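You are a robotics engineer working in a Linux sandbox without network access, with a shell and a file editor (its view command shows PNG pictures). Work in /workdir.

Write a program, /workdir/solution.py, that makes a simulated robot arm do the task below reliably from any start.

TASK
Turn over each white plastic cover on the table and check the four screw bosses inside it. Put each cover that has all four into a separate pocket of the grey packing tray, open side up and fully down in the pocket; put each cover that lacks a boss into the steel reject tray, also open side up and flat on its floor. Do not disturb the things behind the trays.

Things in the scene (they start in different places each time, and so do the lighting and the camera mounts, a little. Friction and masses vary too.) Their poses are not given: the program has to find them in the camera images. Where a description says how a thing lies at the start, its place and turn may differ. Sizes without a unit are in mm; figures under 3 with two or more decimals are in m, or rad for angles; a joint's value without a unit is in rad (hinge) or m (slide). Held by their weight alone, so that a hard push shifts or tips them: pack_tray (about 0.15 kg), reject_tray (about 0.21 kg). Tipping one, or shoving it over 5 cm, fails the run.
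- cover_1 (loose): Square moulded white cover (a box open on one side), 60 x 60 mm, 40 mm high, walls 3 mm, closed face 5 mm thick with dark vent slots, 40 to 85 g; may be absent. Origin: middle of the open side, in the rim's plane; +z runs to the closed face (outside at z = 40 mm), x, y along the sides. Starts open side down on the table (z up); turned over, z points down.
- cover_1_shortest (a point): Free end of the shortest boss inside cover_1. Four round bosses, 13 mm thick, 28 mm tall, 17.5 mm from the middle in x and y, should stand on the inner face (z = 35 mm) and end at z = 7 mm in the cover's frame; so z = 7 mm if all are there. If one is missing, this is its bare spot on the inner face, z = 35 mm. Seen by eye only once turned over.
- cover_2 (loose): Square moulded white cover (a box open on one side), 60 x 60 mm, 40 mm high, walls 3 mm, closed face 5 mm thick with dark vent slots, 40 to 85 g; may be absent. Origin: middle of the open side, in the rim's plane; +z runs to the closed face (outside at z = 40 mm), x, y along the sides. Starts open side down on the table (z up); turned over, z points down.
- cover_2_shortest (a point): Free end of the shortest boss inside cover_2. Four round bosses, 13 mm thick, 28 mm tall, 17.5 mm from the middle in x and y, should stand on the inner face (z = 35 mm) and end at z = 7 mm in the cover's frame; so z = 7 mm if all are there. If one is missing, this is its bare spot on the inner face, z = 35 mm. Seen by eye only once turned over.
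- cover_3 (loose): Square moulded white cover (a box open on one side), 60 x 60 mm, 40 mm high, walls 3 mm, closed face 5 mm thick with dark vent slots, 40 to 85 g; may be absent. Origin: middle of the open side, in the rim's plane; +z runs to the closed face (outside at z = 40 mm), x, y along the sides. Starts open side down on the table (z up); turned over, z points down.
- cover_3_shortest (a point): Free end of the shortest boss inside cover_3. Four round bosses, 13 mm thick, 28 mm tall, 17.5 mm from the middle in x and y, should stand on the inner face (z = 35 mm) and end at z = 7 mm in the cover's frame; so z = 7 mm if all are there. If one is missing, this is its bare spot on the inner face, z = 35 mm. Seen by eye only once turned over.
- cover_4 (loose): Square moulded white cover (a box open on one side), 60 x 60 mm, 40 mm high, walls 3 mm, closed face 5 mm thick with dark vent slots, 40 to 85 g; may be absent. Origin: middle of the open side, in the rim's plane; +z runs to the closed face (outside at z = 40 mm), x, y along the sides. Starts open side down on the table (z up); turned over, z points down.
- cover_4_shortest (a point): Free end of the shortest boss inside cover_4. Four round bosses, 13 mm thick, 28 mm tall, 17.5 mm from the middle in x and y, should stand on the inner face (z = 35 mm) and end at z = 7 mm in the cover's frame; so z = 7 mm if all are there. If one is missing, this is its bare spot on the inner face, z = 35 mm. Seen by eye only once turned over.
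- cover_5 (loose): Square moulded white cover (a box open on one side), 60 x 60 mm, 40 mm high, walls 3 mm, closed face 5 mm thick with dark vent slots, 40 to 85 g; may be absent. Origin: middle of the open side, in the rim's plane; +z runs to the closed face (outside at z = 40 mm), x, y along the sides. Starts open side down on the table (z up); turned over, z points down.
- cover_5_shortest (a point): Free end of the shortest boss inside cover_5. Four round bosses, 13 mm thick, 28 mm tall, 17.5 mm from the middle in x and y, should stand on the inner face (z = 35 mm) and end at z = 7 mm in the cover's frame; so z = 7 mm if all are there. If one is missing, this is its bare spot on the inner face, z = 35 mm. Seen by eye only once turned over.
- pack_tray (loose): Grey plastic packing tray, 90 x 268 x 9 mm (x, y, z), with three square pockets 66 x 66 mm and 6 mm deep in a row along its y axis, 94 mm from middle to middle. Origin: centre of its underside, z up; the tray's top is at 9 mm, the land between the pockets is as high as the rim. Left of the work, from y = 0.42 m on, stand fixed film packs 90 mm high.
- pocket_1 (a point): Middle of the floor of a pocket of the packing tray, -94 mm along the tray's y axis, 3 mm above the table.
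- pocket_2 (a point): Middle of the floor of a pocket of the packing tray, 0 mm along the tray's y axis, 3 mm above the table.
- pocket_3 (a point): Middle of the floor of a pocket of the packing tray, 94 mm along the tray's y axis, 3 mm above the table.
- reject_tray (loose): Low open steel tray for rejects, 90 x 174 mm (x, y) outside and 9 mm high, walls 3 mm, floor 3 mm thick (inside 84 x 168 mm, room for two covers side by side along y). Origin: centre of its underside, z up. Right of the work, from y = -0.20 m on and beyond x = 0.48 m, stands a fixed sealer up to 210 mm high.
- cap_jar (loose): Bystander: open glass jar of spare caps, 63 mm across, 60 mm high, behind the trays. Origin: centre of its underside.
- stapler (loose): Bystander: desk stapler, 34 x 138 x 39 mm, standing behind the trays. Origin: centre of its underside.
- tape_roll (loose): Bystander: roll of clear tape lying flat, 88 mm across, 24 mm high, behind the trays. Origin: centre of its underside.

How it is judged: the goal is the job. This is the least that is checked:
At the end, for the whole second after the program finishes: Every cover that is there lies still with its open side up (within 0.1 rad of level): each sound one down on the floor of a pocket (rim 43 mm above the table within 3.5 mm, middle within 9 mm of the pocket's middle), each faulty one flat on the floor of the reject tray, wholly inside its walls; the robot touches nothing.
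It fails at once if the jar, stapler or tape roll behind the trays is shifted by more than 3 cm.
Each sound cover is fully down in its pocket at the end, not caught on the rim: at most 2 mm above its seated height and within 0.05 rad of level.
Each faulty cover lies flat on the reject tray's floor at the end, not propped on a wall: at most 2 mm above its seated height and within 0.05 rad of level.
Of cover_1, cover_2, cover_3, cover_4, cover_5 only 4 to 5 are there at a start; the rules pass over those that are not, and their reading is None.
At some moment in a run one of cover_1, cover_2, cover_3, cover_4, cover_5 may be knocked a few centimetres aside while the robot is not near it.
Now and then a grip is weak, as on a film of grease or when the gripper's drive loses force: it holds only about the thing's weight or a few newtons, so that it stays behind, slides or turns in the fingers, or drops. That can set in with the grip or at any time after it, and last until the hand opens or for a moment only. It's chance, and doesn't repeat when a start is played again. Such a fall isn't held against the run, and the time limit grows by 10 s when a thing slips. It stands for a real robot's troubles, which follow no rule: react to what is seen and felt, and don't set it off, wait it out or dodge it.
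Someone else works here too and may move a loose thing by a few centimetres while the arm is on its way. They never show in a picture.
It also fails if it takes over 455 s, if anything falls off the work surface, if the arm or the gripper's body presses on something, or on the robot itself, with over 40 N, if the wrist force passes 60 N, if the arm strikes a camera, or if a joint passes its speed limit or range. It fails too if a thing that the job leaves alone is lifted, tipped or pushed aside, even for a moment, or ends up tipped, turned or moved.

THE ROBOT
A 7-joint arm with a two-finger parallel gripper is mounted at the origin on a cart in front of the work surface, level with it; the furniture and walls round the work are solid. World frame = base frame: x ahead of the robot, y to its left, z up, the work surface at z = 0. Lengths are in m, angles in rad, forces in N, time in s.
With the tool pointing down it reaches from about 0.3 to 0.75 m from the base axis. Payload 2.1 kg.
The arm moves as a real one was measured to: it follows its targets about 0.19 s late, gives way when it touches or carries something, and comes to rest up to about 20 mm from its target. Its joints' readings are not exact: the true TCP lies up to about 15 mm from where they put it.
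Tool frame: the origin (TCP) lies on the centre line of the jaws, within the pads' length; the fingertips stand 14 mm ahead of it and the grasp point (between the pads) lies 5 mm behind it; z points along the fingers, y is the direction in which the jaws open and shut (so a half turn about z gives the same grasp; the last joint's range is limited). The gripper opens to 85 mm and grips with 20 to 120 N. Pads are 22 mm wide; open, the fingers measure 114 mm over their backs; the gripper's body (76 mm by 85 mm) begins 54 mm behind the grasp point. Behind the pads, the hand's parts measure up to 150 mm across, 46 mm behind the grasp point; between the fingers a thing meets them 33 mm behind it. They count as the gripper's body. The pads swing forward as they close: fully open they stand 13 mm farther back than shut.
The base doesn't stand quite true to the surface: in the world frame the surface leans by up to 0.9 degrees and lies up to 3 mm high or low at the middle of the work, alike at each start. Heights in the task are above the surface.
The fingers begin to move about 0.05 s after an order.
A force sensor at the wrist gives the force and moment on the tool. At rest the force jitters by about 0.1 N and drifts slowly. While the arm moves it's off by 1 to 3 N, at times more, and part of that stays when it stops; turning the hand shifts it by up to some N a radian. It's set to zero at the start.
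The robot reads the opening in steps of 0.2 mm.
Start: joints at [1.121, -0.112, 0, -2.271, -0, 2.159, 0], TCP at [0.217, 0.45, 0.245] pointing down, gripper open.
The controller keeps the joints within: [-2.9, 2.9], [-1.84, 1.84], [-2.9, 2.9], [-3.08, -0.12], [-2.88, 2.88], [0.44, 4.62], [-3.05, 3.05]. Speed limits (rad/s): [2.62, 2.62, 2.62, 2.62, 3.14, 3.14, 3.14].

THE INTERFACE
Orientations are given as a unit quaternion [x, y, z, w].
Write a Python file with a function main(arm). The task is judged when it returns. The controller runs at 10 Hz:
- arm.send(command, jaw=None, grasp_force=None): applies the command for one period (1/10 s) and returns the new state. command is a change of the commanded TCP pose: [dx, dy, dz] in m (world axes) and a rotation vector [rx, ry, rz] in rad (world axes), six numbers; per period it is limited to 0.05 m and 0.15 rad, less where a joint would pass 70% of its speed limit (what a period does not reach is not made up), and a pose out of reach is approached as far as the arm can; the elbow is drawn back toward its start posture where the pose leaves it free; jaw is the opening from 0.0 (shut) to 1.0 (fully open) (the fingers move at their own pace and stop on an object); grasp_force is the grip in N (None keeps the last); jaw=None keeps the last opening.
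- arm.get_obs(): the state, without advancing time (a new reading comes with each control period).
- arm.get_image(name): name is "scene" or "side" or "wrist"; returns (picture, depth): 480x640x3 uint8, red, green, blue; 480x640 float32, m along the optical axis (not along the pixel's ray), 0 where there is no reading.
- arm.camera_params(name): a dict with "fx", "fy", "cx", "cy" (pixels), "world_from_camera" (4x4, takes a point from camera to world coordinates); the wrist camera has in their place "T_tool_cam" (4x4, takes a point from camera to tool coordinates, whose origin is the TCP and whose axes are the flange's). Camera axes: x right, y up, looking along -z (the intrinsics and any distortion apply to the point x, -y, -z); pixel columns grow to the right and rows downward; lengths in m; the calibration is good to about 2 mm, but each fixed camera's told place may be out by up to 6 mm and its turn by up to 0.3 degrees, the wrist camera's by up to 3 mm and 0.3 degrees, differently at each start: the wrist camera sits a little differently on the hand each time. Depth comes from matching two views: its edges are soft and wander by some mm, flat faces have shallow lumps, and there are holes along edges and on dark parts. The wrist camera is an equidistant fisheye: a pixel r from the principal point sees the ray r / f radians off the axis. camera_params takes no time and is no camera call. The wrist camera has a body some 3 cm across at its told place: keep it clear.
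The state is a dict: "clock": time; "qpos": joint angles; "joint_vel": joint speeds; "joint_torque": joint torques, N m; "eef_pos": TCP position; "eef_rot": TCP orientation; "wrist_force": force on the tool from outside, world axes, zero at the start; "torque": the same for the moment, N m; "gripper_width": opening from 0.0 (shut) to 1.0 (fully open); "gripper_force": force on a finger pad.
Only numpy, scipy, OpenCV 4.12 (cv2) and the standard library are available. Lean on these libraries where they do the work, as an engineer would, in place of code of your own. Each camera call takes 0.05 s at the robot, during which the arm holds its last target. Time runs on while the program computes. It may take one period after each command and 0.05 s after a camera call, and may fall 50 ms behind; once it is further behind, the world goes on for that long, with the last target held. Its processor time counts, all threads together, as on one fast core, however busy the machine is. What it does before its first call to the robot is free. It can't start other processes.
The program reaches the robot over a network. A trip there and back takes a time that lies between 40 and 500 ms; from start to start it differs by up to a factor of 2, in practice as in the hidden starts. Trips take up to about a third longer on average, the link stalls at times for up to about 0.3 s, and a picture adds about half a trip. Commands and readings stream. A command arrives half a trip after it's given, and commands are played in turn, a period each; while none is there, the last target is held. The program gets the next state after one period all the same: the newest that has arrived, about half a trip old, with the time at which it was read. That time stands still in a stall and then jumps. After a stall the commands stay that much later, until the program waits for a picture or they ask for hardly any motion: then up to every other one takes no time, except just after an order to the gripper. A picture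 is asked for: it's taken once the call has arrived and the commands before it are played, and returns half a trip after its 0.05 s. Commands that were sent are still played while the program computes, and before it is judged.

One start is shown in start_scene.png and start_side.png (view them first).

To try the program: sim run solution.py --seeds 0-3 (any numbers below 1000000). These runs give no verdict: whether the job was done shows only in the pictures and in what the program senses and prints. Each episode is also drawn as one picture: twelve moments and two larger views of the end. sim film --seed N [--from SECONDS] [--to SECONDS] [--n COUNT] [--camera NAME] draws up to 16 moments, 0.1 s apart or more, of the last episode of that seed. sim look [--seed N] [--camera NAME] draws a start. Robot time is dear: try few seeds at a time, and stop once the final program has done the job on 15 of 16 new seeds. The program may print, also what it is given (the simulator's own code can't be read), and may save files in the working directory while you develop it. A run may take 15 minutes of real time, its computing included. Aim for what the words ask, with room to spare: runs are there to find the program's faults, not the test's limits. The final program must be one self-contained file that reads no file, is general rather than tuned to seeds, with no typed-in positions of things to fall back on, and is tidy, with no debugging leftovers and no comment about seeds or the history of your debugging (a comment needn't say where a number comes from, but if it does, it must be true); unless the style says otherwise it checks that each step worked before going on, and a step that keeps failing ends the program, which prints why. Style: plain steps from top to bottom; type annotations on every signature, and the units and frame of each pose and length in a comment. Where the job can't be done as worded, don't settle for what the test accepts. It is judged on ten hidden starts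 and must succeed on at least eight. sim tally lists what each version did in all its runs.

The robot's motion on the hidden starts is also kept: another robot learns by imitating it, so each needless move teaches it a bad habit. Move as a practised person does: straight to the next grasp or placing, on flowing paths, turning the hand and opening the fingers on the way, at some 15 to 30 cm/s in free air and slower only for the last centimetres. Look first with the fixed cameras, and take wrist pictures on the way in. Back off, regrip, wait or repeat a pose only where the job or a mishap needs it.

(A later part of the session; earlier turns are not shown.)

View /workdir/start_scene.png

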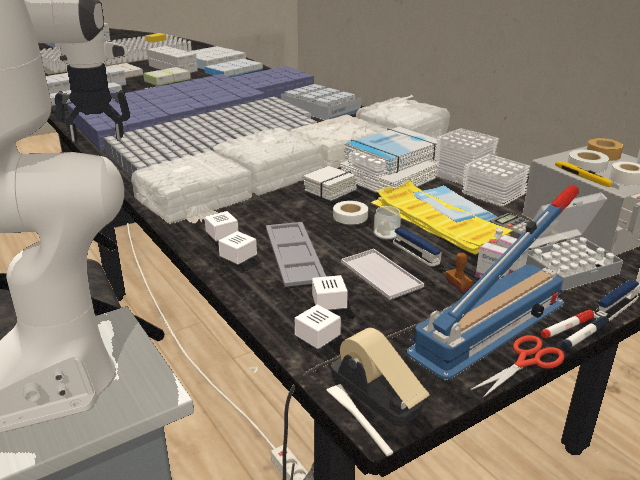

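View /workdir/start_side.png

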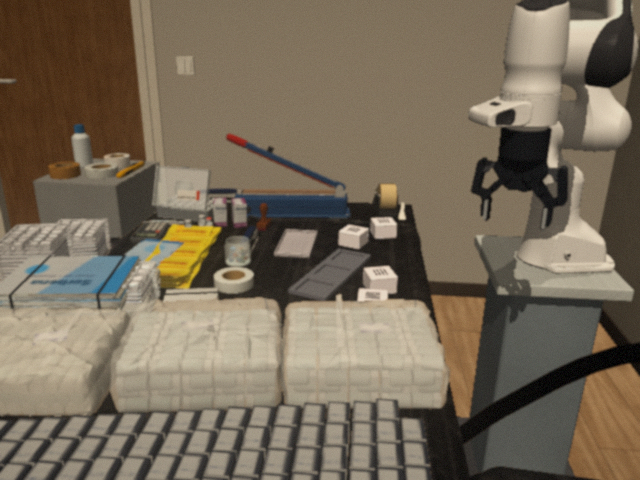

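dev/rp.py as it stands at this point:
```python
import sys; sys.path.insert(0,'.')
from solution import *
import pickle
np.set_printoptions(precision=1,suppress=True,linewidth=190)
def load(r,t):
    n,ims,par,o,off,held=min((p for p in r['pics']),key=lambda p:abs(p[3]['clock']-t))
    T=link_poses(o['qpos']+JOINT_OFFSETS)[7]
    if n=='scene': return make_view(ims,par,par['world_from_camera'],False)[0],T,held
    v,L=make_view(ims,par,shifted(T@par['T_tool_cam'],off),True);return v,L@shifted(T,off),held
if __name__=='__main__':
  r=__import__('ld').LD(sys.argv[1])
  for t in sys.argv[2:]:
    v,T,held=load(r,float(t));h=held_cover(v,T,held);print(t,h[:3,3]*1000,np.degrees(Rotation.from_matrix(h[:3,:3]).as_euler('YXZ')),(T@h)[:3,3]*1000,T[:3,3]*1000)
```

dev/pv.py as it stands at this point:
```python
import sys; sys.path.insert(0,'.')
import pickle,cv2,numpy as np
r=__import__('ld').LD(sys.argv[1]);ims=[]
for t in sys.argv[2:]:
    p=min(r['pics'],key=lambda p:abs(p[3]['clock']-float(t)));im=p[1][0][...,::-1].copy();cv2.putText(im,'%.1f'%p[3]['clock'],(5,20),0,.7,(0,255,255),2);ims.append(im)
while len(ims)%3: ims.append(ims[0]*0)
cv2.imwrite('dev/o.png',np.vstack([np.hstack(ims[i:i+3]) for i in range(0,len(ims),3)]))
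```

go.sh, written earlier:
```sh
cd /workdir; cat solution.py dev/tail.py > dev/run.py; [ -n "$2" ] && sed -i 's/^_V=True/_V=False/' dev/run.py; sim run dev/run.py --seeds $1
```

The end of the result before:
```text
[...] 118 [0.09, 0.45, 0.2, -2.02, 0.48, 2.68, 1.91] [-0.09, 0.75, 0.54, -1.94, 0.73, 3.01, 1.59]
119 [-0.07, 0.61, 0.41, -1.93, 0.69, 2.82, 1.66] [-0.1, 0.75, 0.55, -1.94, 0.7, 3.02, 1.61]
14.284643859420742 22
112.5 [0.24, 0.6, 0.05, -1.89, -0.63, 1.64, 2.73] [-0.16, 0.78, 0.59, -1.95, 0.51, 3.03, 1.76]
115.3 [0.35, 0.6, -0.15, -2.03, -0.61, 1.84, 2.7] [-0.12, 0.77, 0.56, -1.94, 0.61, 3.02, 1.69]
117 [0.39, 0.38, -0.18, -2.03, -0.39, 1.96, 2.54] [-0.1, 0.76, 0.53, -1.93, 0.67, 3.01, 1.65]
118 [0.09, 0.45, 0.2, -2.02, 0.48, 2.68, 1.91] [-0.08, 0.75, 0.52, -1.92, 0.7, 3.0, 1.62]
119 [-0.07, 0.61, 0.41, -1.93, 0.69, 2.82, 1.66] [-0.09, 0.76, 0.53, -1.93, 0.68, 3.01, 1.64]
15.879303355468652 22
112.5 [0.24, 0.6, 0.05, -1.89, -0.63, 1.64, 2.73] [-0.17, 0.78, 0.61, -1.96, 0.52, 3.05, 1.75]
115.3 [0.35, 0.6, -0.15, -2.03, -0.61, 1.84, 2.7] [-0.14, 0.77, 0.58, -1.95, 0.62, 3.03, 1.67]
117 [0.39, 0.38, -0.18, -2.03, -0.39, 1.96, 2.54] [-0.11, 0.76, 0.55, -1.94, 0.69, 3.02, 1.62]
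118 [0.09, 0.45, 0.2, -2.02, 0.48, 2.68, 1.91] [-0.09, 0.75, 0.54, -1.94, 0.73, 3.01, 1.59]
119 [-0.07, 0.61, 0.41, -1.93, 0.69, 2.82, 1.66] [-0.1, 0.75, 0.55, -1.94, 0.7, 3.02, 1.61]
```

```bash
cd /workdir && rm -f dev/r_*; sim run solution.py --seeds 20-23 | tee dev/f1.txt
```

```text
seed 20: ran (123.83 s, 2.97 s of it while the program computed)
  peaks (forces smoothed over 0.04 s; joint_speed as a share of its limit): {'wrist_N': 7.22, 'joint_speed': 0.43}; upsets: ['cover_1 was moved 26 mm at 21.6 s']
  printed:
    Done. Of 4 covers, 3 are packed and 1 rejected.
seed 21: ran (137.01 s, 3.59 s of it while the program computed)
  peaks (forces smoothed over 0.04 s; joint_speed as a share of its limit): {'wrist_N': 8.16, 'joint_speed': 0.43}; upsets: ['cover_1 knocked at 44.6 s']
  printed:
    8 s: the cover slipped out of the fingers.
    Done. Of 4 covers, 3 are packed and 1 rejected.
seed 22: ran (130.62 s, 3.11 s of it while the program computed)
  peaks (forces smoothed over 0.04 s; joint_speed as a share of its limit): {'wrist_N': 8.41, 'joint_speed': 0.44}
  printed:
    38 s: the cover slipped out of the fingers.
    Done. Of 4 covers, 2 are packed and 2 rejected.
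seed 23: ran (159.37 s, 3.89 s of it while the program computed)
  peaks (forces smoothed over 0.04 s; joint_speed as a share of its limit): {'wrist_N': 6.1, 'joint_speed': 0.43}; upsets: ['cover_1 was moved 27 mm at 3.0 s', 'cover_4 knocked at 36.3 s']
  printed:
    Done. Of 5 covers, 3 are packed and 2 rejected.
seed 20 drawn, picture: /workdir/pics/film_35_20.png
seed 21 drawn, picture: /workdir/pics/film_35_21.png
seed 22 drawn, picture: /workdir/pics/film_35_22.png
seed 23 drawn, picture: /workdir/pics/film_35_23.png
4 run
```

```bash
cd /workdir && cat > dev/ends.py <<'E'
import sys,glob,os,cv2,numpy as np
ims=[]
for s in sys.argv[1:]:
    f=max(glob.glob(f'pics/film_*_{s}.png'),key=os.path.getmtime);im=cv2.imread(f)[675:,:600][:360]
    im=cv2.resize(im,None,fx=1.6,fy=1.6,interpolation=cv2.INTER_CUBIC);cv2.putText(im,s,(5,60),0,1.2,(0,255,255),2);ims.append(im)
cv2.imwrite('dev/o.png',np.vstack([np.hstack(ims[i:i+2]) for i in range(0,len(ims),2)]))
E
python3 dev/ends.py 20 21 22 23
```

View /workdir/dev/o.png

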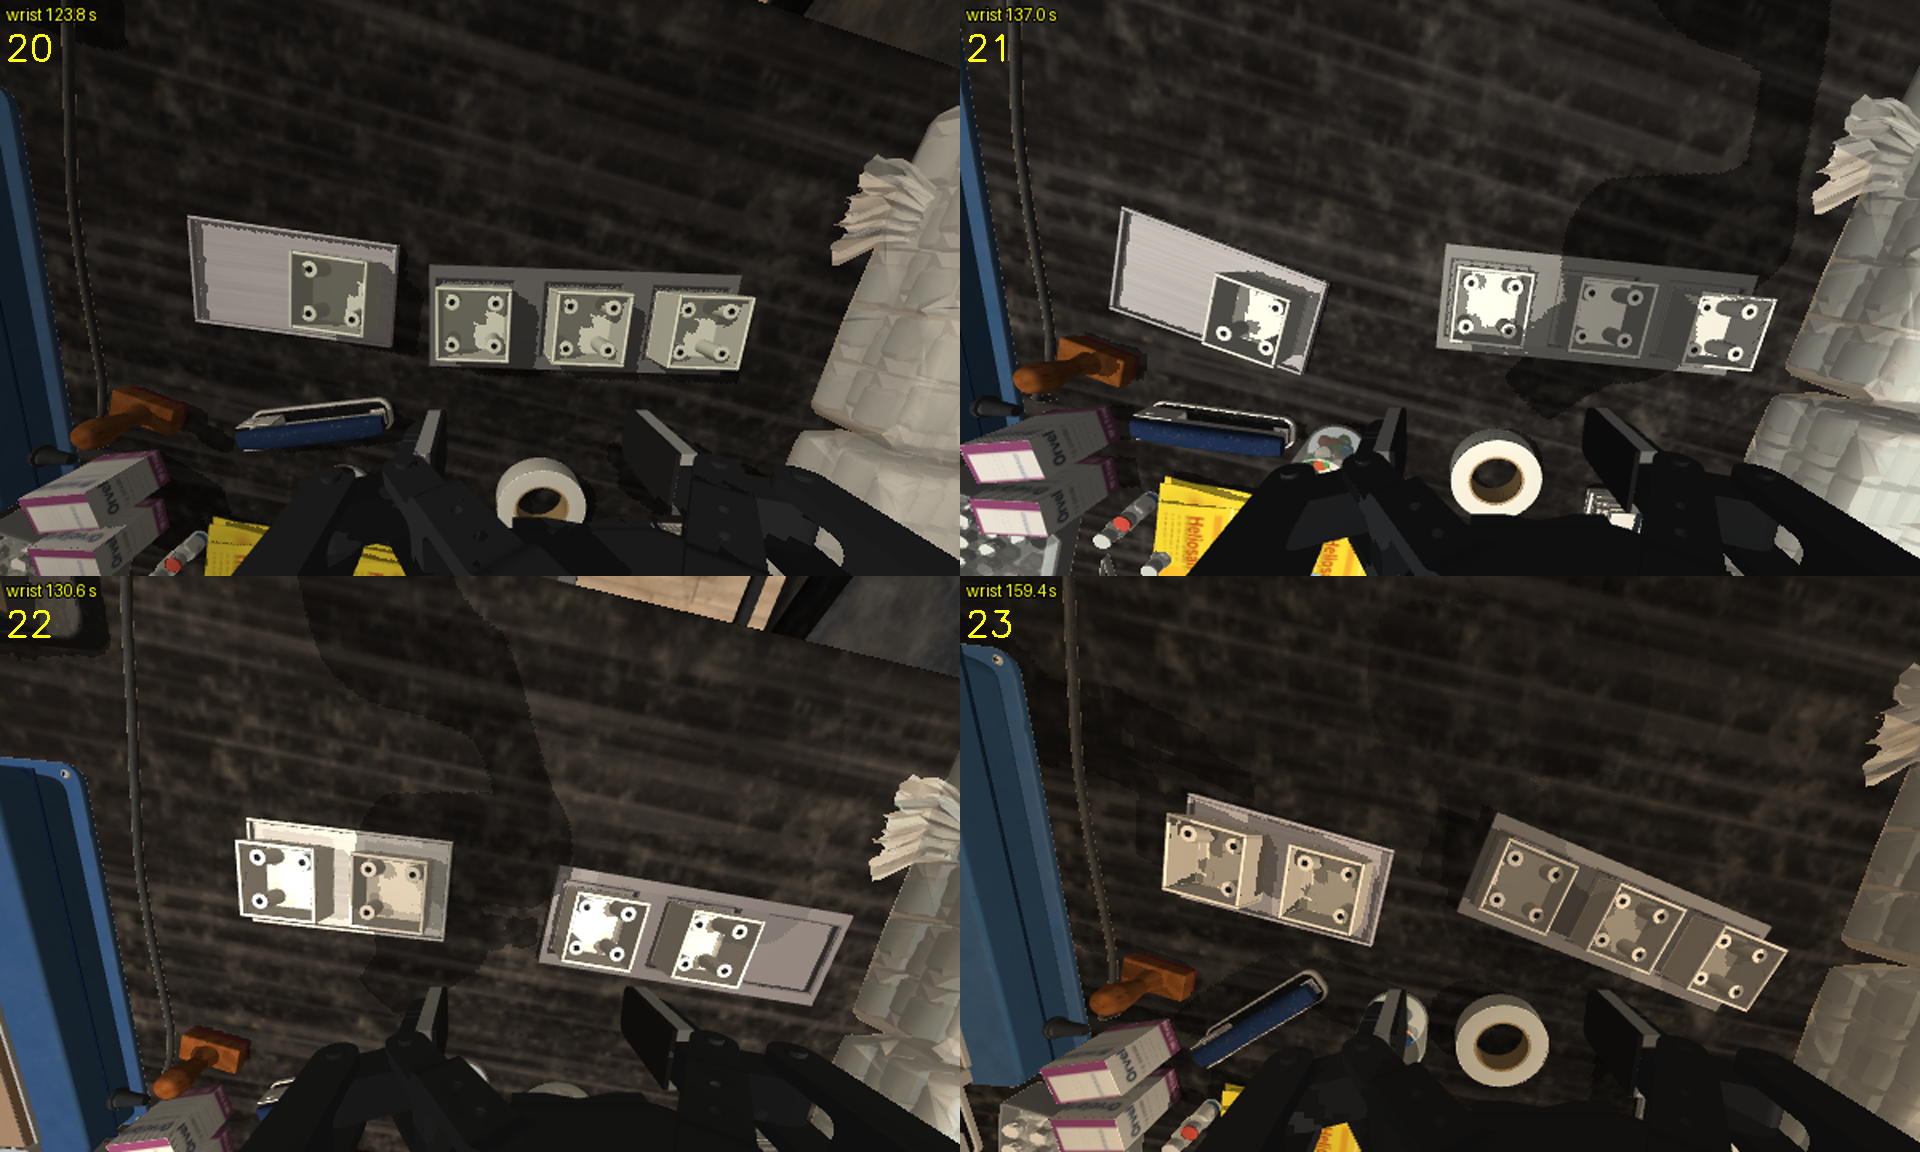

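```bash
cd /workdir && sim run solution.py --seeds 24-27 | tee dev/f2.txt; python3 dev/ends.py 24 25 26 27
```

View /workdir/dev/o.png

```text
seed 24: ran (149.67 s, 3.66 s of it while the program computed)
  peaks (forces smoothed over 0.04 s; joint_speed as a share of its limit): {'wrist_N': 6.6, 'joint_speed': 0.43}; upsets: ['cover_1 was moved 35 mm at 2.0 s', 'cover_2 knocked at 32.8 s']
  printed:
    Done. Of 5 covers, 3 are packed and 2 rejected.
seed 25: ran (159.98 s, 8.25 s of it while the program computed)
  peaks (forces smoothed over 0.04 s; joint_speed as a share of its limit): {'wrist_N': 10.01, 'joint_speed': 0.42}
  printed:
    9 s: the cover slipped out of the fingers.
    136 s: the cover is caught on something.
    139 s: there is no clear place for the cover in the hand.
    141 s: there is no clear place for the cover in the hand.
    143 s: there is no clear place for the cover in the hand.
    145 s: there is no clear place for the cover in the hand.
    147 s: there is no clear place for the cover in the hand.
    149 s: there is no clear place for the cover in the hand.
    151 s: there is no clear place for the cover in the hand.
    152 s: there is no clear place for the cover in the hand.
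    154 s: there is no clear place for the cover in the hand.
    156 s: there is no clear place for the cover in the hand.
    158 s: there is no clear place for the cover in the hand.
    Stopped: too many mishaps. Of 5 covers, 2 are packed and 1 rejected.
seed 26: ran (148.97 s, 3.67 s of it while the program computed)
  peaks (forces smoothed over 0.04 s; joint_speed as a share of its limit): {'wrist_N': 6.06, 'joint_speed': 0.44}; upsets: ['cover_1 knocked at 61.0 s']
  printed:
    Done. Of 5 covers, 3 are packed and 2 rejected.
seed 27: ran (132.62 s, 2.91 s of it while the program computed)
  peaks (forces smoothed over 0.04 s; joint_speed as a share of its limit): {'wrist_N': 6.76, 'joint_speed': 0.42}; upsets: ['cover_1 was moved 32 mm at 11.2 s']
  printed:
    Done. Of 4 covers, 2 are packed and 2 rejected.
seed 24 drawn, picture: /workdir/pics/film_39_24.png
seed 25 drawn, picture: /workdir/pics/film_39_25.png
seed 26 drawn, picture: /workdir/pics/film_39_26.png
seed 27 drawn, picture: /workdir/pics/film_39_27.png
4 run
```

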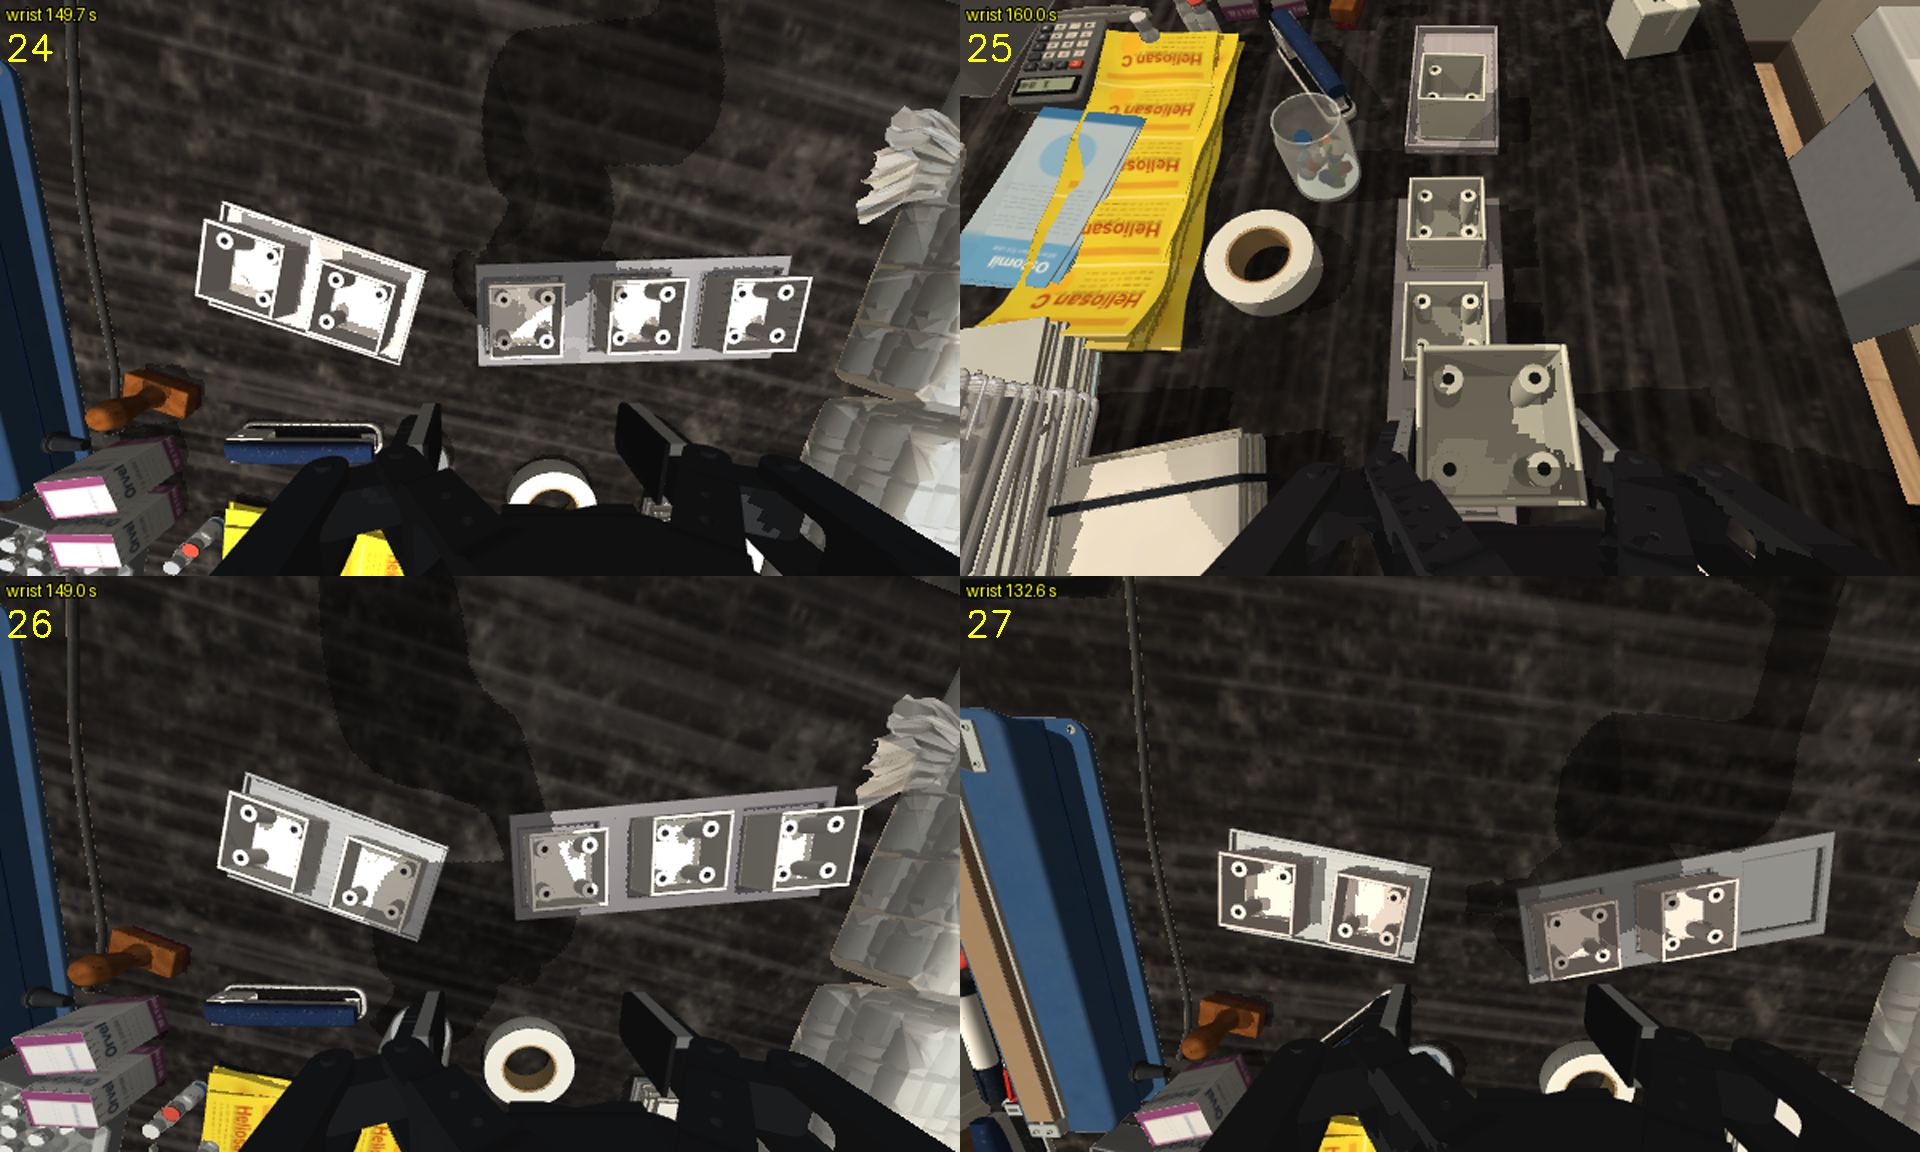

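```bash
cd /workdir && sim film --seed 25 --from 122 --to 142 --n 12 --camera scene; sim film --seed 25 --from 128 --to 137 --n 12 --camera wrist;  sim film --seed 25 --from 128 --to 142 --n 6 --camera side
```

```text
picture: /workdir/pics/part_0_25.png
picture: /workdir/pics/part_1_25.png
picture: /workdir/pics/part_2_25.png
```

View /workdir/pics/part_0_25.png

View /workdir/pics/part_1_25.png

View /workdir/pics/part_2_25.png

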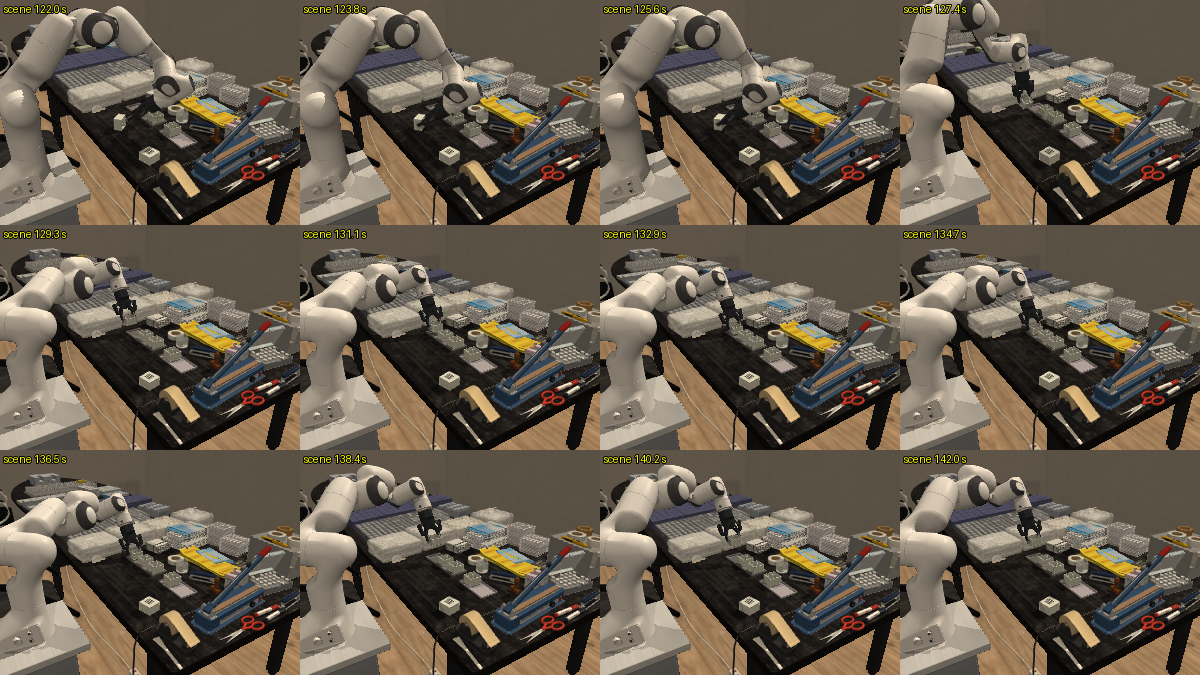

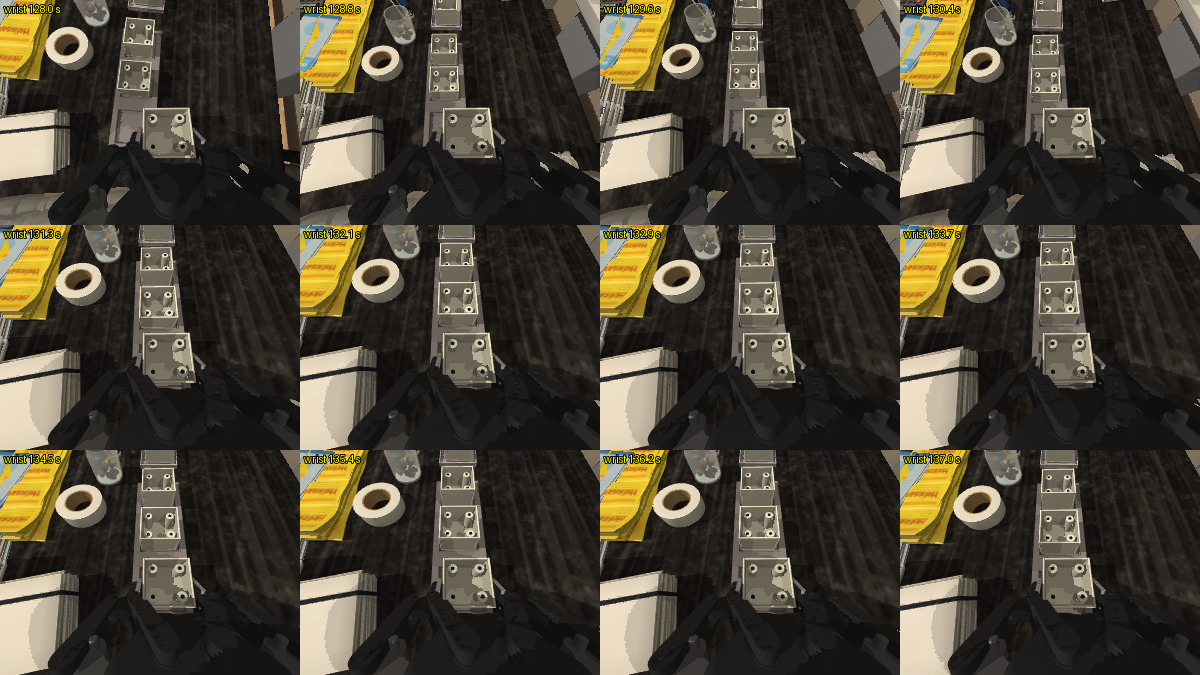

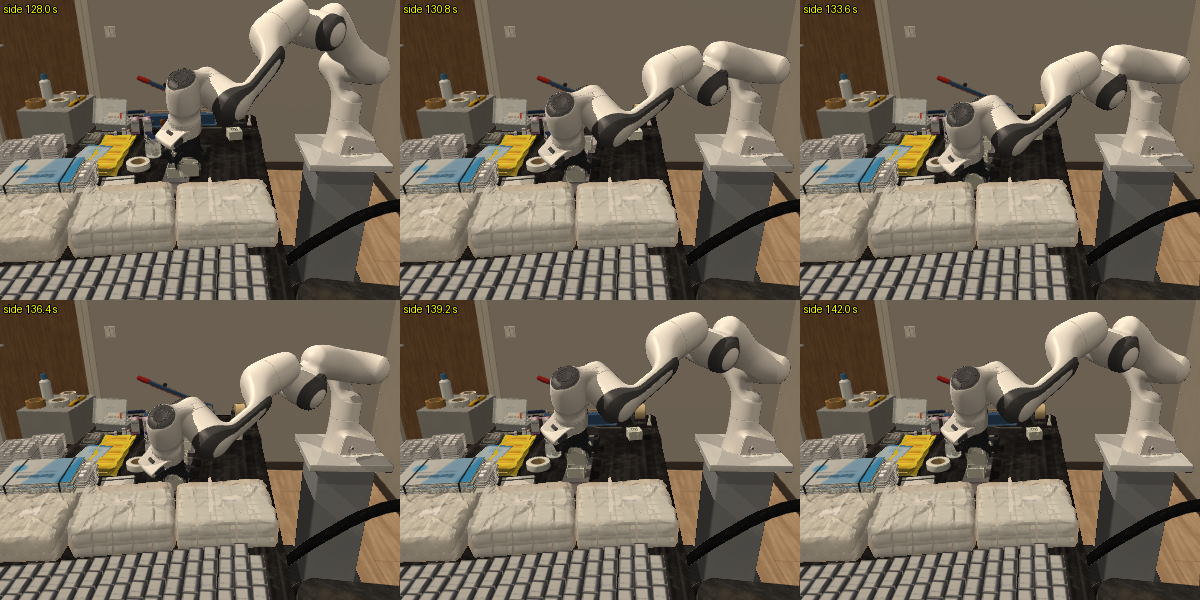

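```bash
cd /workdir && bash dev/go.sh 25 > dev/out3.txt; sed 's/array//g' dev/out3.txt | cut -c1-200 | awk 'NR<4 || /survey| s: |Done|Stopp|dev\/r_/ || NR>70'
```

```text
seed 25: ran (160.57 s, 8.27 s of it while the program computed)
  peaks (forces smoothed over 0.04 s; joint_speed as a share of its limit): {'wrist_N': 9.82, 'joint_speed': 0.45}
  printed:
    9 s: the cover slipped out of the fingers.
    [12.6] survey [('down', ([ 419., -112.,   20.])), ('down', ([486., -14.,  20.])), ('down', ([491., 112.,  20.])), ('down', ([387., 159.,  20.])), ('down', ([531., 223.,  20.]))] {} {}
    [41.4] survey [('down', ([ 419., -110.,   20.])), ('down', ([486., -15.,  20.])), ('down', ([387., 161.,  20.])), ('down', ([531., 224.,  20.]))] {} {0.044: 0}
    [73.1] survey [('down', ([ 419., -111.,   20.])), ('down', ([386., 160.,  20.])), ('down', ([530., 223.,  20.]))] {-0.094: 0} {0.044: 0}
    [104.8] survey [('down', ([ 419., -111.,   20.])), ('down', ([532., 221.,  20.]))] {-0.094: 0, 0.0: 0} {0.044: 0}
    [123.9]  look [482. 144.  69. 132. -55.   0.] err [-2.3  0.5 -1.3  0.1  0.3 -0.1] v 0.038
    [123.9]   align [ 2.9 -3.  -0.2] off [ -5.9 -14.3] tilt 0.01
    [123.9]   sound True
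    [126.5]   jaws 58.9 59 err [-0.4  1.2 -1.4  0.2  0.3 -0.1] st [0. 0. 0.]
    [130.8]  look [589. 378.  87.  93.  34.   1.] err [-0.4 -0.7 -0.6  0.7  0.2 -0.2] v 0.027
    [130.8]   held [0.3 0.5 2.3 0.2 0.4 0.3]
    [130.8]   align [2.1 2.3 0. ] off [ -8.  -16.6] tilt 0.0
    [130.8]   sound True
    137 s: the cover is caught on something.
    [140.3] survey [('down', ([ 419., -111.,   20.]))] {-0.094: 0, 0.0: 0} {0.044: 0}
    140 s: there is no clear place for the cover in the hand.
    [142.2] survey [('down', ([ 420., -112.,   20.]))] {-0.094: 0, 0.0: 0} {0.044: 0}
    142 s: there is no clear place for the cover in the hand.
    [143.9] survey [('down', ([ 419., -112.,   20.]))] {-0.094: 0, 0.0: 0} {0.044: 0}
    144 s: there is no clear place for the cover in the hand.
    [145.8] survey [('down', ([ 421., -111.,   20.]))] {-0.094: 0, 0.0: 0} {0.044: 0}
    146 s: there is no clear place for the cover in the hand.
    [147.8] survey [('down', ([ 419., -111.,   20.]))] {-0.094: 0, 0.0: 0} {0.044: 0}
    148 s: there is no clear place for the cover in the hand.
    [149.6] survey [('down', ([ 419., -111.,   20.]))] {-0.094: 0, 0.0: 0} {0.044: 0}
    150 s: there is no clear place for the cover in the hand.
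    [151.3] survey [('down', ([ 419., -110.,   20.]))] {-0.094: 0, 0.0: 0} {0.044: 0}
    151 s: there is no clear place for the cover in the hand.
    [153.1] survey [('down', ([ 419., -111.,   20.]))] {-0.094: 0, 0.0: 0} {0.044: 0}
    153 s: there is no clear place for the cover in the hand.
    [154.9] survey [('down', ([ 417., -110.,   20.]))] {-0.094: 0, 0.0: 0} {0.044: 0}
    155 s: there is no clear place for the cover in the hand.
    [156.7] survey [('down', ([ 419., -111.,   20.]))] {-0.094: 0, 0.0: 0} {0.044: 0}
    157 s: there is no clear place for the cover in the hand.
    [158.5] survey [('down', ([ 419., -111.,   20.]))] {-0.094: 0, 0.0: 0} {0.044: 0}
    159 s: there is no clear place for the cover in the hand.
    Stopped: too many mishaps. Of 5 covers, 2 are packed and 1 rejected.
    /workdir/dev/r_23150598
seed 25 drawn, picture: /workdir/pics/film_40_25.png
1 run
```

```bash
cd /workdir && cat > dev/t11.py <<'E'
import sys; sys.path.insert(0,'.'); sys.path.insert(0,'dev')
from rp import *; import ld, solution as S
np.set_printoptions(precision=2)
r=ld.LD(sys.argv[1]); j=START_JOINTS+JOINT_OFFSETS
for i,(o,g,jaw,c) in enumerate(r['steps']):
    j=follow(j,g)
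    if float(sys.argv[2])<o['clock']<float(sys.argv[3]) and i%3==0:
        T=link_poses(o['qpos']+JOINT_OFFSETS)[7];tw=twist_between(g,T)
        print('%.1f'%o['clock'],o['qpos'],'fc j3 %.2f'%j[2],(hand_coordinates(T)*[1e3,1e3,1e3,57.3,57.3,57.3]).round(1).tolist(),(tw*[1e3,1e3,1e3,57.3,57.3,57.3]).round(1).tolist(),o['wrist_force'].round(1).tolist())
E
python3 dev/t11.py dev/r_23150598 126 143; python3 dev/pv.py dev/r_23150598 130.8 140.3
```

```text
126.2 [-0.08  0.66  0.17 -1.91  0.64  1.85 -2.61] fc j3 0.23 [451.8, 201.2, 36.6, 130.2, -55.2, 1.0] [-0.6, 1.4, -1.9, 0.2, 0.4, -0.0] [-0.0, 0.2, 0.2]
126.5 [-0.09  0.66  0.18 -1.91  0.63  1.85 -2.6 ] fc j3 0.24 [452.0, 201.1, 37.1, 130.2, -55.2, 0.9] [-0.4, 1.2, -1.4, 0.2, 0.3, -0.1] [0.0, 0.1, 0.2]
126.8 [-0.1   0.66  0.19 -1.91  0.62  1.86 -2.6 ] fc j3 0.25 [452.0, 201.1, 37.1, 130.3, -55.1, 0.9] [-0.4, 1.3, -2.2, 0.2, 0.3, -0.1] [-0.0, 0.2, -0.2]
127.1 [-0.1   0.66  0.2  -1.92  0.62  1.86 -2.6 ] fc j3 0.26 [451.8, 201.0, 37.1, 130.3, -55.1, 0.9] [-2.8, -1.5, -20.5, 1.1, 1.1, 0.4] [0.1, 0.4, -0.3]
127.4 [-0.12  0.66  0.21 -1.92  0.61  1.86 -2.59] fc j3 0.26 [452.1, 200.9, 39.0, 130.3, -55.1, 0.9] [-22.9, -29.0, -32.8, 11.2, 8.9, 5.8] [-0.3, 0.7, -1.5]
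127.7 [-0.11  0.59  0.25 -1.95  0.61  1.94 -2.52] fc j3 0.22 [467.1, 211.1, 56.8, 127.9, -50.5, 0.7] [-34.1, -54.1, -15.4, 21.8, 14.3, 9.9] [0.2, 0.4, -0.9]
128.0 [ 0.04  0.46  0.25 -2.05  0.55  2.24 -2.26] fc j3 0.15 [495.7, 249.2, 66.9, 121.5, -32.8, 0.9] [-21.3, -37.4, -5.6, 16.0, 8.8, 7.8] [0.1, -1.6, 0.3]
128.3 [ 0.2   0.42  0.21 -2.07  0.4   2.42 -1.96] fc j3 0.04 [506.3, 285.2, 72.0, 117.2, -20.5, 0.6] [-26.5, -22.7, -1.2, 14.5, 6.4, 7.5] [0.0, 0.9, -0.4]
128.6 [ 0.33  0.42  0.13 -2.05  0.23  2.46 -1.71] fc j3 -0.05 [517.4, 290.5, 71.2, 113.2, -11.8, 1.1] [-31.3, -38.8, -3.4, 15.9, 6.2, 7.7] [-0.5, -1.1, -0.6]
128.9 [ 0.47  0.45  0.05 -1.98  0.06  2.43 -1.46] fc j3 -0.14 [527.9, 310.4, 76.5, 109.9, -3.7, 1.0] [-41.8, -47.4, -3.3, 21.3, 6.3, 9.7] [-0.4, -0.5, -1.2]
129.2 [ 0.64  0.54 -0.06 -1.79 -0.14  2.27 -1.14] fc j3 -0.18 [543.1, 332.4, 80.2, 104.6, 8.7, 1.7] [-40.6, -44.2, -4.3, 17.9, 4.4, 7.8] [0.5, -0.3, -0.3]
129.5 [ 0.77  0.7  -0.13 -1.52 -0.23  2.03 -0.96] fc j3 -0.21 [558.1, 359.7, 85.0, 100.2, 19.3, 1.6] [-34.6, -29.1, -2.7, 13.3, 2.6, 5.6] [-0.2, 0.6, -0.3]
129.8 [ 0.83  0.9  -0.18 -1.16 -0.27  1.76 -0.89] fc j3 -0.23 [575.2, 375.9, 90.1, 96.2, 28.5, 1.8] [-20.4, -16.7, 1.4, 6.0, 1.6, 2.3] [-0.5, 1.0, -1.6]
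130.1 [ 0.83  1.08 -0.2  -0.85 -0.27  1.56 -0.88] fc j3 -0.25 [584.5, 385.1, 92.1, 94.5, 33.0, 2.1] [-11.1, -7.5, 3.4, 1.5, 1.4, 0.4] [1.0, 1.2, 1.2]
131.2 [ 0.82  1.25 -0.22 -0.56 -0.25  1.44 -0.9 ] fc j3 -0.27 [595.6, 392.4, 87.7, 93.2, 33.9, 0.6] [-2.9, 2.2, 0.3, 0.7, 0.1, 0.0] [-0.0, 0.2, -0.8]
131.6 [ 0.82  1.26 -0.24 -0.55 -0.24  1.43 -0.9 ] fc j3 -0.31 [594.9, 391.8, 88.5, 93.1, 33.9, 0.8] [-23.7, 19.4, 11.7, 1.0, 0.6, 0.7] [-0.8, 0.5, -1.0]
131.8 [ 0.81  1.28 -0.27 -0.52 -0.21  1.42 -0.91] fc j3 -0.34 [601.0, 381.4, 87.1, 92.5, 34.2, 1.0] [-28.2, 18.5, 27.7, 0.8, 0.8, 0.5] [-0.2, 0.7, -0.6]
132.1 [ 0.79  1.3  -0.3  -0.51 -0.19  1.42 -0.92] fc j3 -0.36 [611.9, 361.7, 78.4, 91.4, 34.8, 1.2] [-17.5, -1.0, 30.3, 0.2, 1.0, -0.8] [-0.0, -0.2, -0.4]
132.4 [ 0.79  1.32 -0.32 -0.51 -0.17  1.44 -0.92] fc j3 -0.37 [616.2, 354.0, 64.8, 90.9, 35.1, 1.2] [-13.2, -8.8, 23.5, -0.1, 0.9, -1.2] [0.7, 0.2, 0.1]
132.8 [ 0.79  1.34 -0.36 -0.52 -0.12  1.48 -0.92] fc j3 -0.37 [619.9, 352.8, 48.8, 90.6, 34.2, 0.9] [-9.4, -9.9, 8.4, 0.8, 0.7, -1.4] [-0.2, -0.6, -0.2]
133.1 [ 0.8   1.35 -0.37 -0.53 -0.11  1.5  -0.92] fc j3 -0.39 [621.5, 355.6, 42.4, 90.8, 34.0, 0.3] [-7.9, -7.1, 2.1, 1.0, 0.3, -0.9] [-0.5, 0.6, -0.9]
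133.4 [ 0.8   1.35 -0.37 -0.53 -0.11  1.51 -0.92] fc j3 -0.39 [621.8, 356.4, 41.1, 91.0, 33.9, 0.3] [-7.6, -6.3, 0.8, 1.1, 0.2, -0.6] [-0.5, -0.5, -1.1]
133.7 [ 0.8   1.35 -0.37 -0.55 -0.11  1.53 -0.93] fc j3 -0.41 [623.2, 356.8, 37.4, 91.2, 33.7, 0.1] [-6.2, -5.9, -3.0, 1.4, 0.1, -0.3] [-0.1, -0.4, -0.1]
134.0 [ 0.77  1.35 -0.28 -0.54 -0.22  1.52 -0.92] fc j3 -0.41 [624.8, 354.8, 35.6, 92.2, 34.5, 0.1] [-4.6, -7.9, -4.7, 0.5, 0.1, 0.7] [-0.3, 0.1, -1.2]
134.3 [ 0.76  1.35 -0.24 -0.53 -0.26  1.52 -0.89] fc j3 -0.41 [626.6, 351.5, 34.7, 91.0, 35.0, -0.8] [-2.8, -11.2, -5.7, 0.0, -0.7, -0.1] [-0.5, 0.5, 0.4]
134.6 [ 0.76  1.35 -0.24 -0.53 -0.26  1.52 -0.89] fc j3 -0.40 [626.5, 351.5, 34.7, 90.9, 35.0, -0.8] [-2.8, -11.2, -5.6, 0.0, -0.7, -0.1] [0.3, 0.3, -0.3]
134.9 [ 0.76  1.35 -0.24 -0.53 -0.26  1.52 -0.89] fc j3 -0.40 [626.4, 351.5, 34.7, 90.9, 35.1, -0.9] [-3.0, -11.2, -5.7, -0.0, -0.7, -0.1] [-0.4, -0.5, 0.0]
135.2 [ 0.76  1.34 -0.25 -0.54 -0.26  1.52 -0.89] fc j3 -0.40 [626.4, 351.5, 34.8, 90.9, 35.1, -0.9] [-3.0, -11.2, -5.6, -0.1, -0.8, -0.1] [-0.2, -0.5, -0.4]
135.4 [ 0.76  1.34 -0.25 -0.54 -0.26  1.52 -0.89] fc j3 -0.40 [626.9, 351.3, 34.7, 90.8, 35.1, -1.0] [-2.5, -11.5, -4.8, -0.1, -0.8, -0.1] [-0.1, 0.6, -0.1]
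135.8 [ 0.77  1.34 -0.27 -0.54 -0.25  1.52 -0.89] fc j3 -0.40 [628.2, 351.0, 36.5, 90.5, 35.3, -1.4] [-1.2, -11.7, 3.6, -0.2, -1.2, -0.1] [-0.6, -0.3, -0.6]
136.1 [ 0.77  1.35 -0.28 -0.53 -0.23  1.52 -0.89] fc j3 -0.41 [627.1, 351.9, 34.7, 90.3, 35.0, -1.3] [-2.2, -10.8, 7.8, 0.1, -1.1, -0.4] [0.2, 1.6, 3.0]
136.4 [ 0.78  1.34 -0.3  -0.56 -0.21  1.54 -0.9 ] fc j3 -0.38 [627.2, 351.7, 34.5, 90.6, 34.9, -1.2] [-2.2, -11.1, 8.1, 0.1, -1.0, -0.2] [0.6, -0.4, 5.0]
136.6 [ 0.78  1.34 -0.3  -0.57 -0.21  1.54 -0.9 ] fc j3 -0.40 [627.1, 351.7, 34.3, 90.7, 35.0, -1.2] [-2.3, -11.0, 8.7, 0.1, -1.0, -0.1] [0.2, -0.8, 6.7]
136.9 [ 0.78  1.34 -0.3  -0.56 -0.21  1.54 -0.9 ] fc j3 -0.40 [627.2, 351.7, 34.5, 90.7, 35.0, -1.2] [-2.2, -11.1, 12.5, 0.0, -1.0, -0.1] [0.2, 0.1, 4.5]
137.3 [ 0.79  1.34 -0.3  -0.57 -0.21  1.54 -0.9 ] fc j3 -0.39 [626.9, 352.1, 34.1, 90.9, 35.3, -1.3] [-2.4, -10.6, 12.8, -0.2, -1.1, 0.2] [-0.4, -0.7, 8.0]
137.6 [ 0.78  1.34 -0.3  -0.56 -0.21  1.53 -0.9 ] fc j3 -0.40 [627.0, 351.9, 34.1, 90.9, 35.1, -1.1] [-2.4, -10.8, 8.8, -0.1, -1.0, 0.1] [-0.2, 0.6, 8.4]
137.9 [ 0.78  1.34 -0.31 -0.56 -0.21  1.53 -0.9 ] fc j3 -0.41 [626.9, 352.0, 34.2, 90.9, 35.3, -1.2] [-2.5, -10.8, -9.0, -0.2, -1.0, 0.1] [-0.3, 1.1, 7.9]
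138.1 [ 0.79  1.33 -0.31 -0.58 -0.21  1.54 -0.9 ] fc j3 -0.40 [627.1, 351.6, 34.4, 91.0, 35.3, -1.3] [-2.4, -11.1, -43.0, -0.3, -1.1, 0.2] [-0.7, 1.5, 4.9]
138.5 [ 0.8   1.25 -0.31 -0.71 -0.21  1.59 -0.9 ] fc j3 -0.40 [626.1, 345.9, 41.4, 90.9, 35.2, -1.0] [-3.4, -16.8, -68.4, -0.6, -0.9, 0.0] [0.6, -0.3, -2.2]
138.8 [ 0.81  1.17 -0.31 -0.77 -0.22  1.59 -0.9 ] fc j3 -0.40 [628.2, 346.5, 75.4, 89.7, 34.0, -1.8] [-1.4, -16.2, -49.9, 0.3, -1.5, -0.7] [-0.4, -0.3, 0.8]
139.1 [ 0.81  1.11 -0.31 -0.8  -0.23  1.58 -0.9 ] fc j3 -0.39 [628.7, 349.1, 106.2, 89.4, 33.6, -2.7] [-0.9, -13.6, -19.5, 0.8, -2.2, -0.6] [0.1, 0.5, -1.2]
139.4 [ 0.82  1.08 -0.31 -0.82 -0.23  1.58 -0.9 ] fc j3 -0.39 [626.8, 348.4, 116.7, 89.2, 33.4, -2.6] [-2.8, -14.2, -8.9, 1.0, -2.2, -0.8] [-0.2, 0.6, -0.2]
139.7 [ 0.82  1.08 -0.31 -0.83 -0.23  1.56 -0.9 ] fc j3 -0.39 [623.6, 345.1, 116.4, 89.2, 33.9, -1.9] [-6.0, -17.5, -9.2, 0.4, -1.6, -1.2] [0.1, -0.2, -0.5]
141.0 [ 0.82  1.08 -0.3  -0.84 -0.23  1.56 -0.9 ] fc j3 -0.39 [622.5, 344.6, 117.0, 89.4, 34.1, -1.8] [-7.1, -18.0, -8.7, 0.3, -1.5, -1.1] [0.2, 0.1, -0.2]
141.3 [ 0.82  1.08 -0.3  -0.84 -0.23  1.56 -0.9 ] fc j3 -0.39 [622.5, 344.6, 117.0, 89.4, 34.1, -1.8] [-7.1, -18.0, -8.7, 0.3, -1.5, -1.1] [0.2, 0.0, -0.4]
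142.7 [ 0.81  1.07 -0.29 -0.84 -0.24  1.56 -0.9 ] fc j3 -0.39 [622.5, 344.3, 117.2, 89.5, 34.0, -1.6] [-7.1, -18.3, -8.5, 0.3, -1.3, -1.1] [0.1, 0.0, -0.2]
143.0 [ 0.81  1.07 -0.29 -0.84 -0.24  1.56 -0.9 ] fc j3 -0.39 [622.5, 344.3, 117.2, 89.5, 34.0, -1.6] [-7.1, -18.3, -8.5, 0.3, -1.3, -1.1] [0.1, 0.0, -0.1]
```

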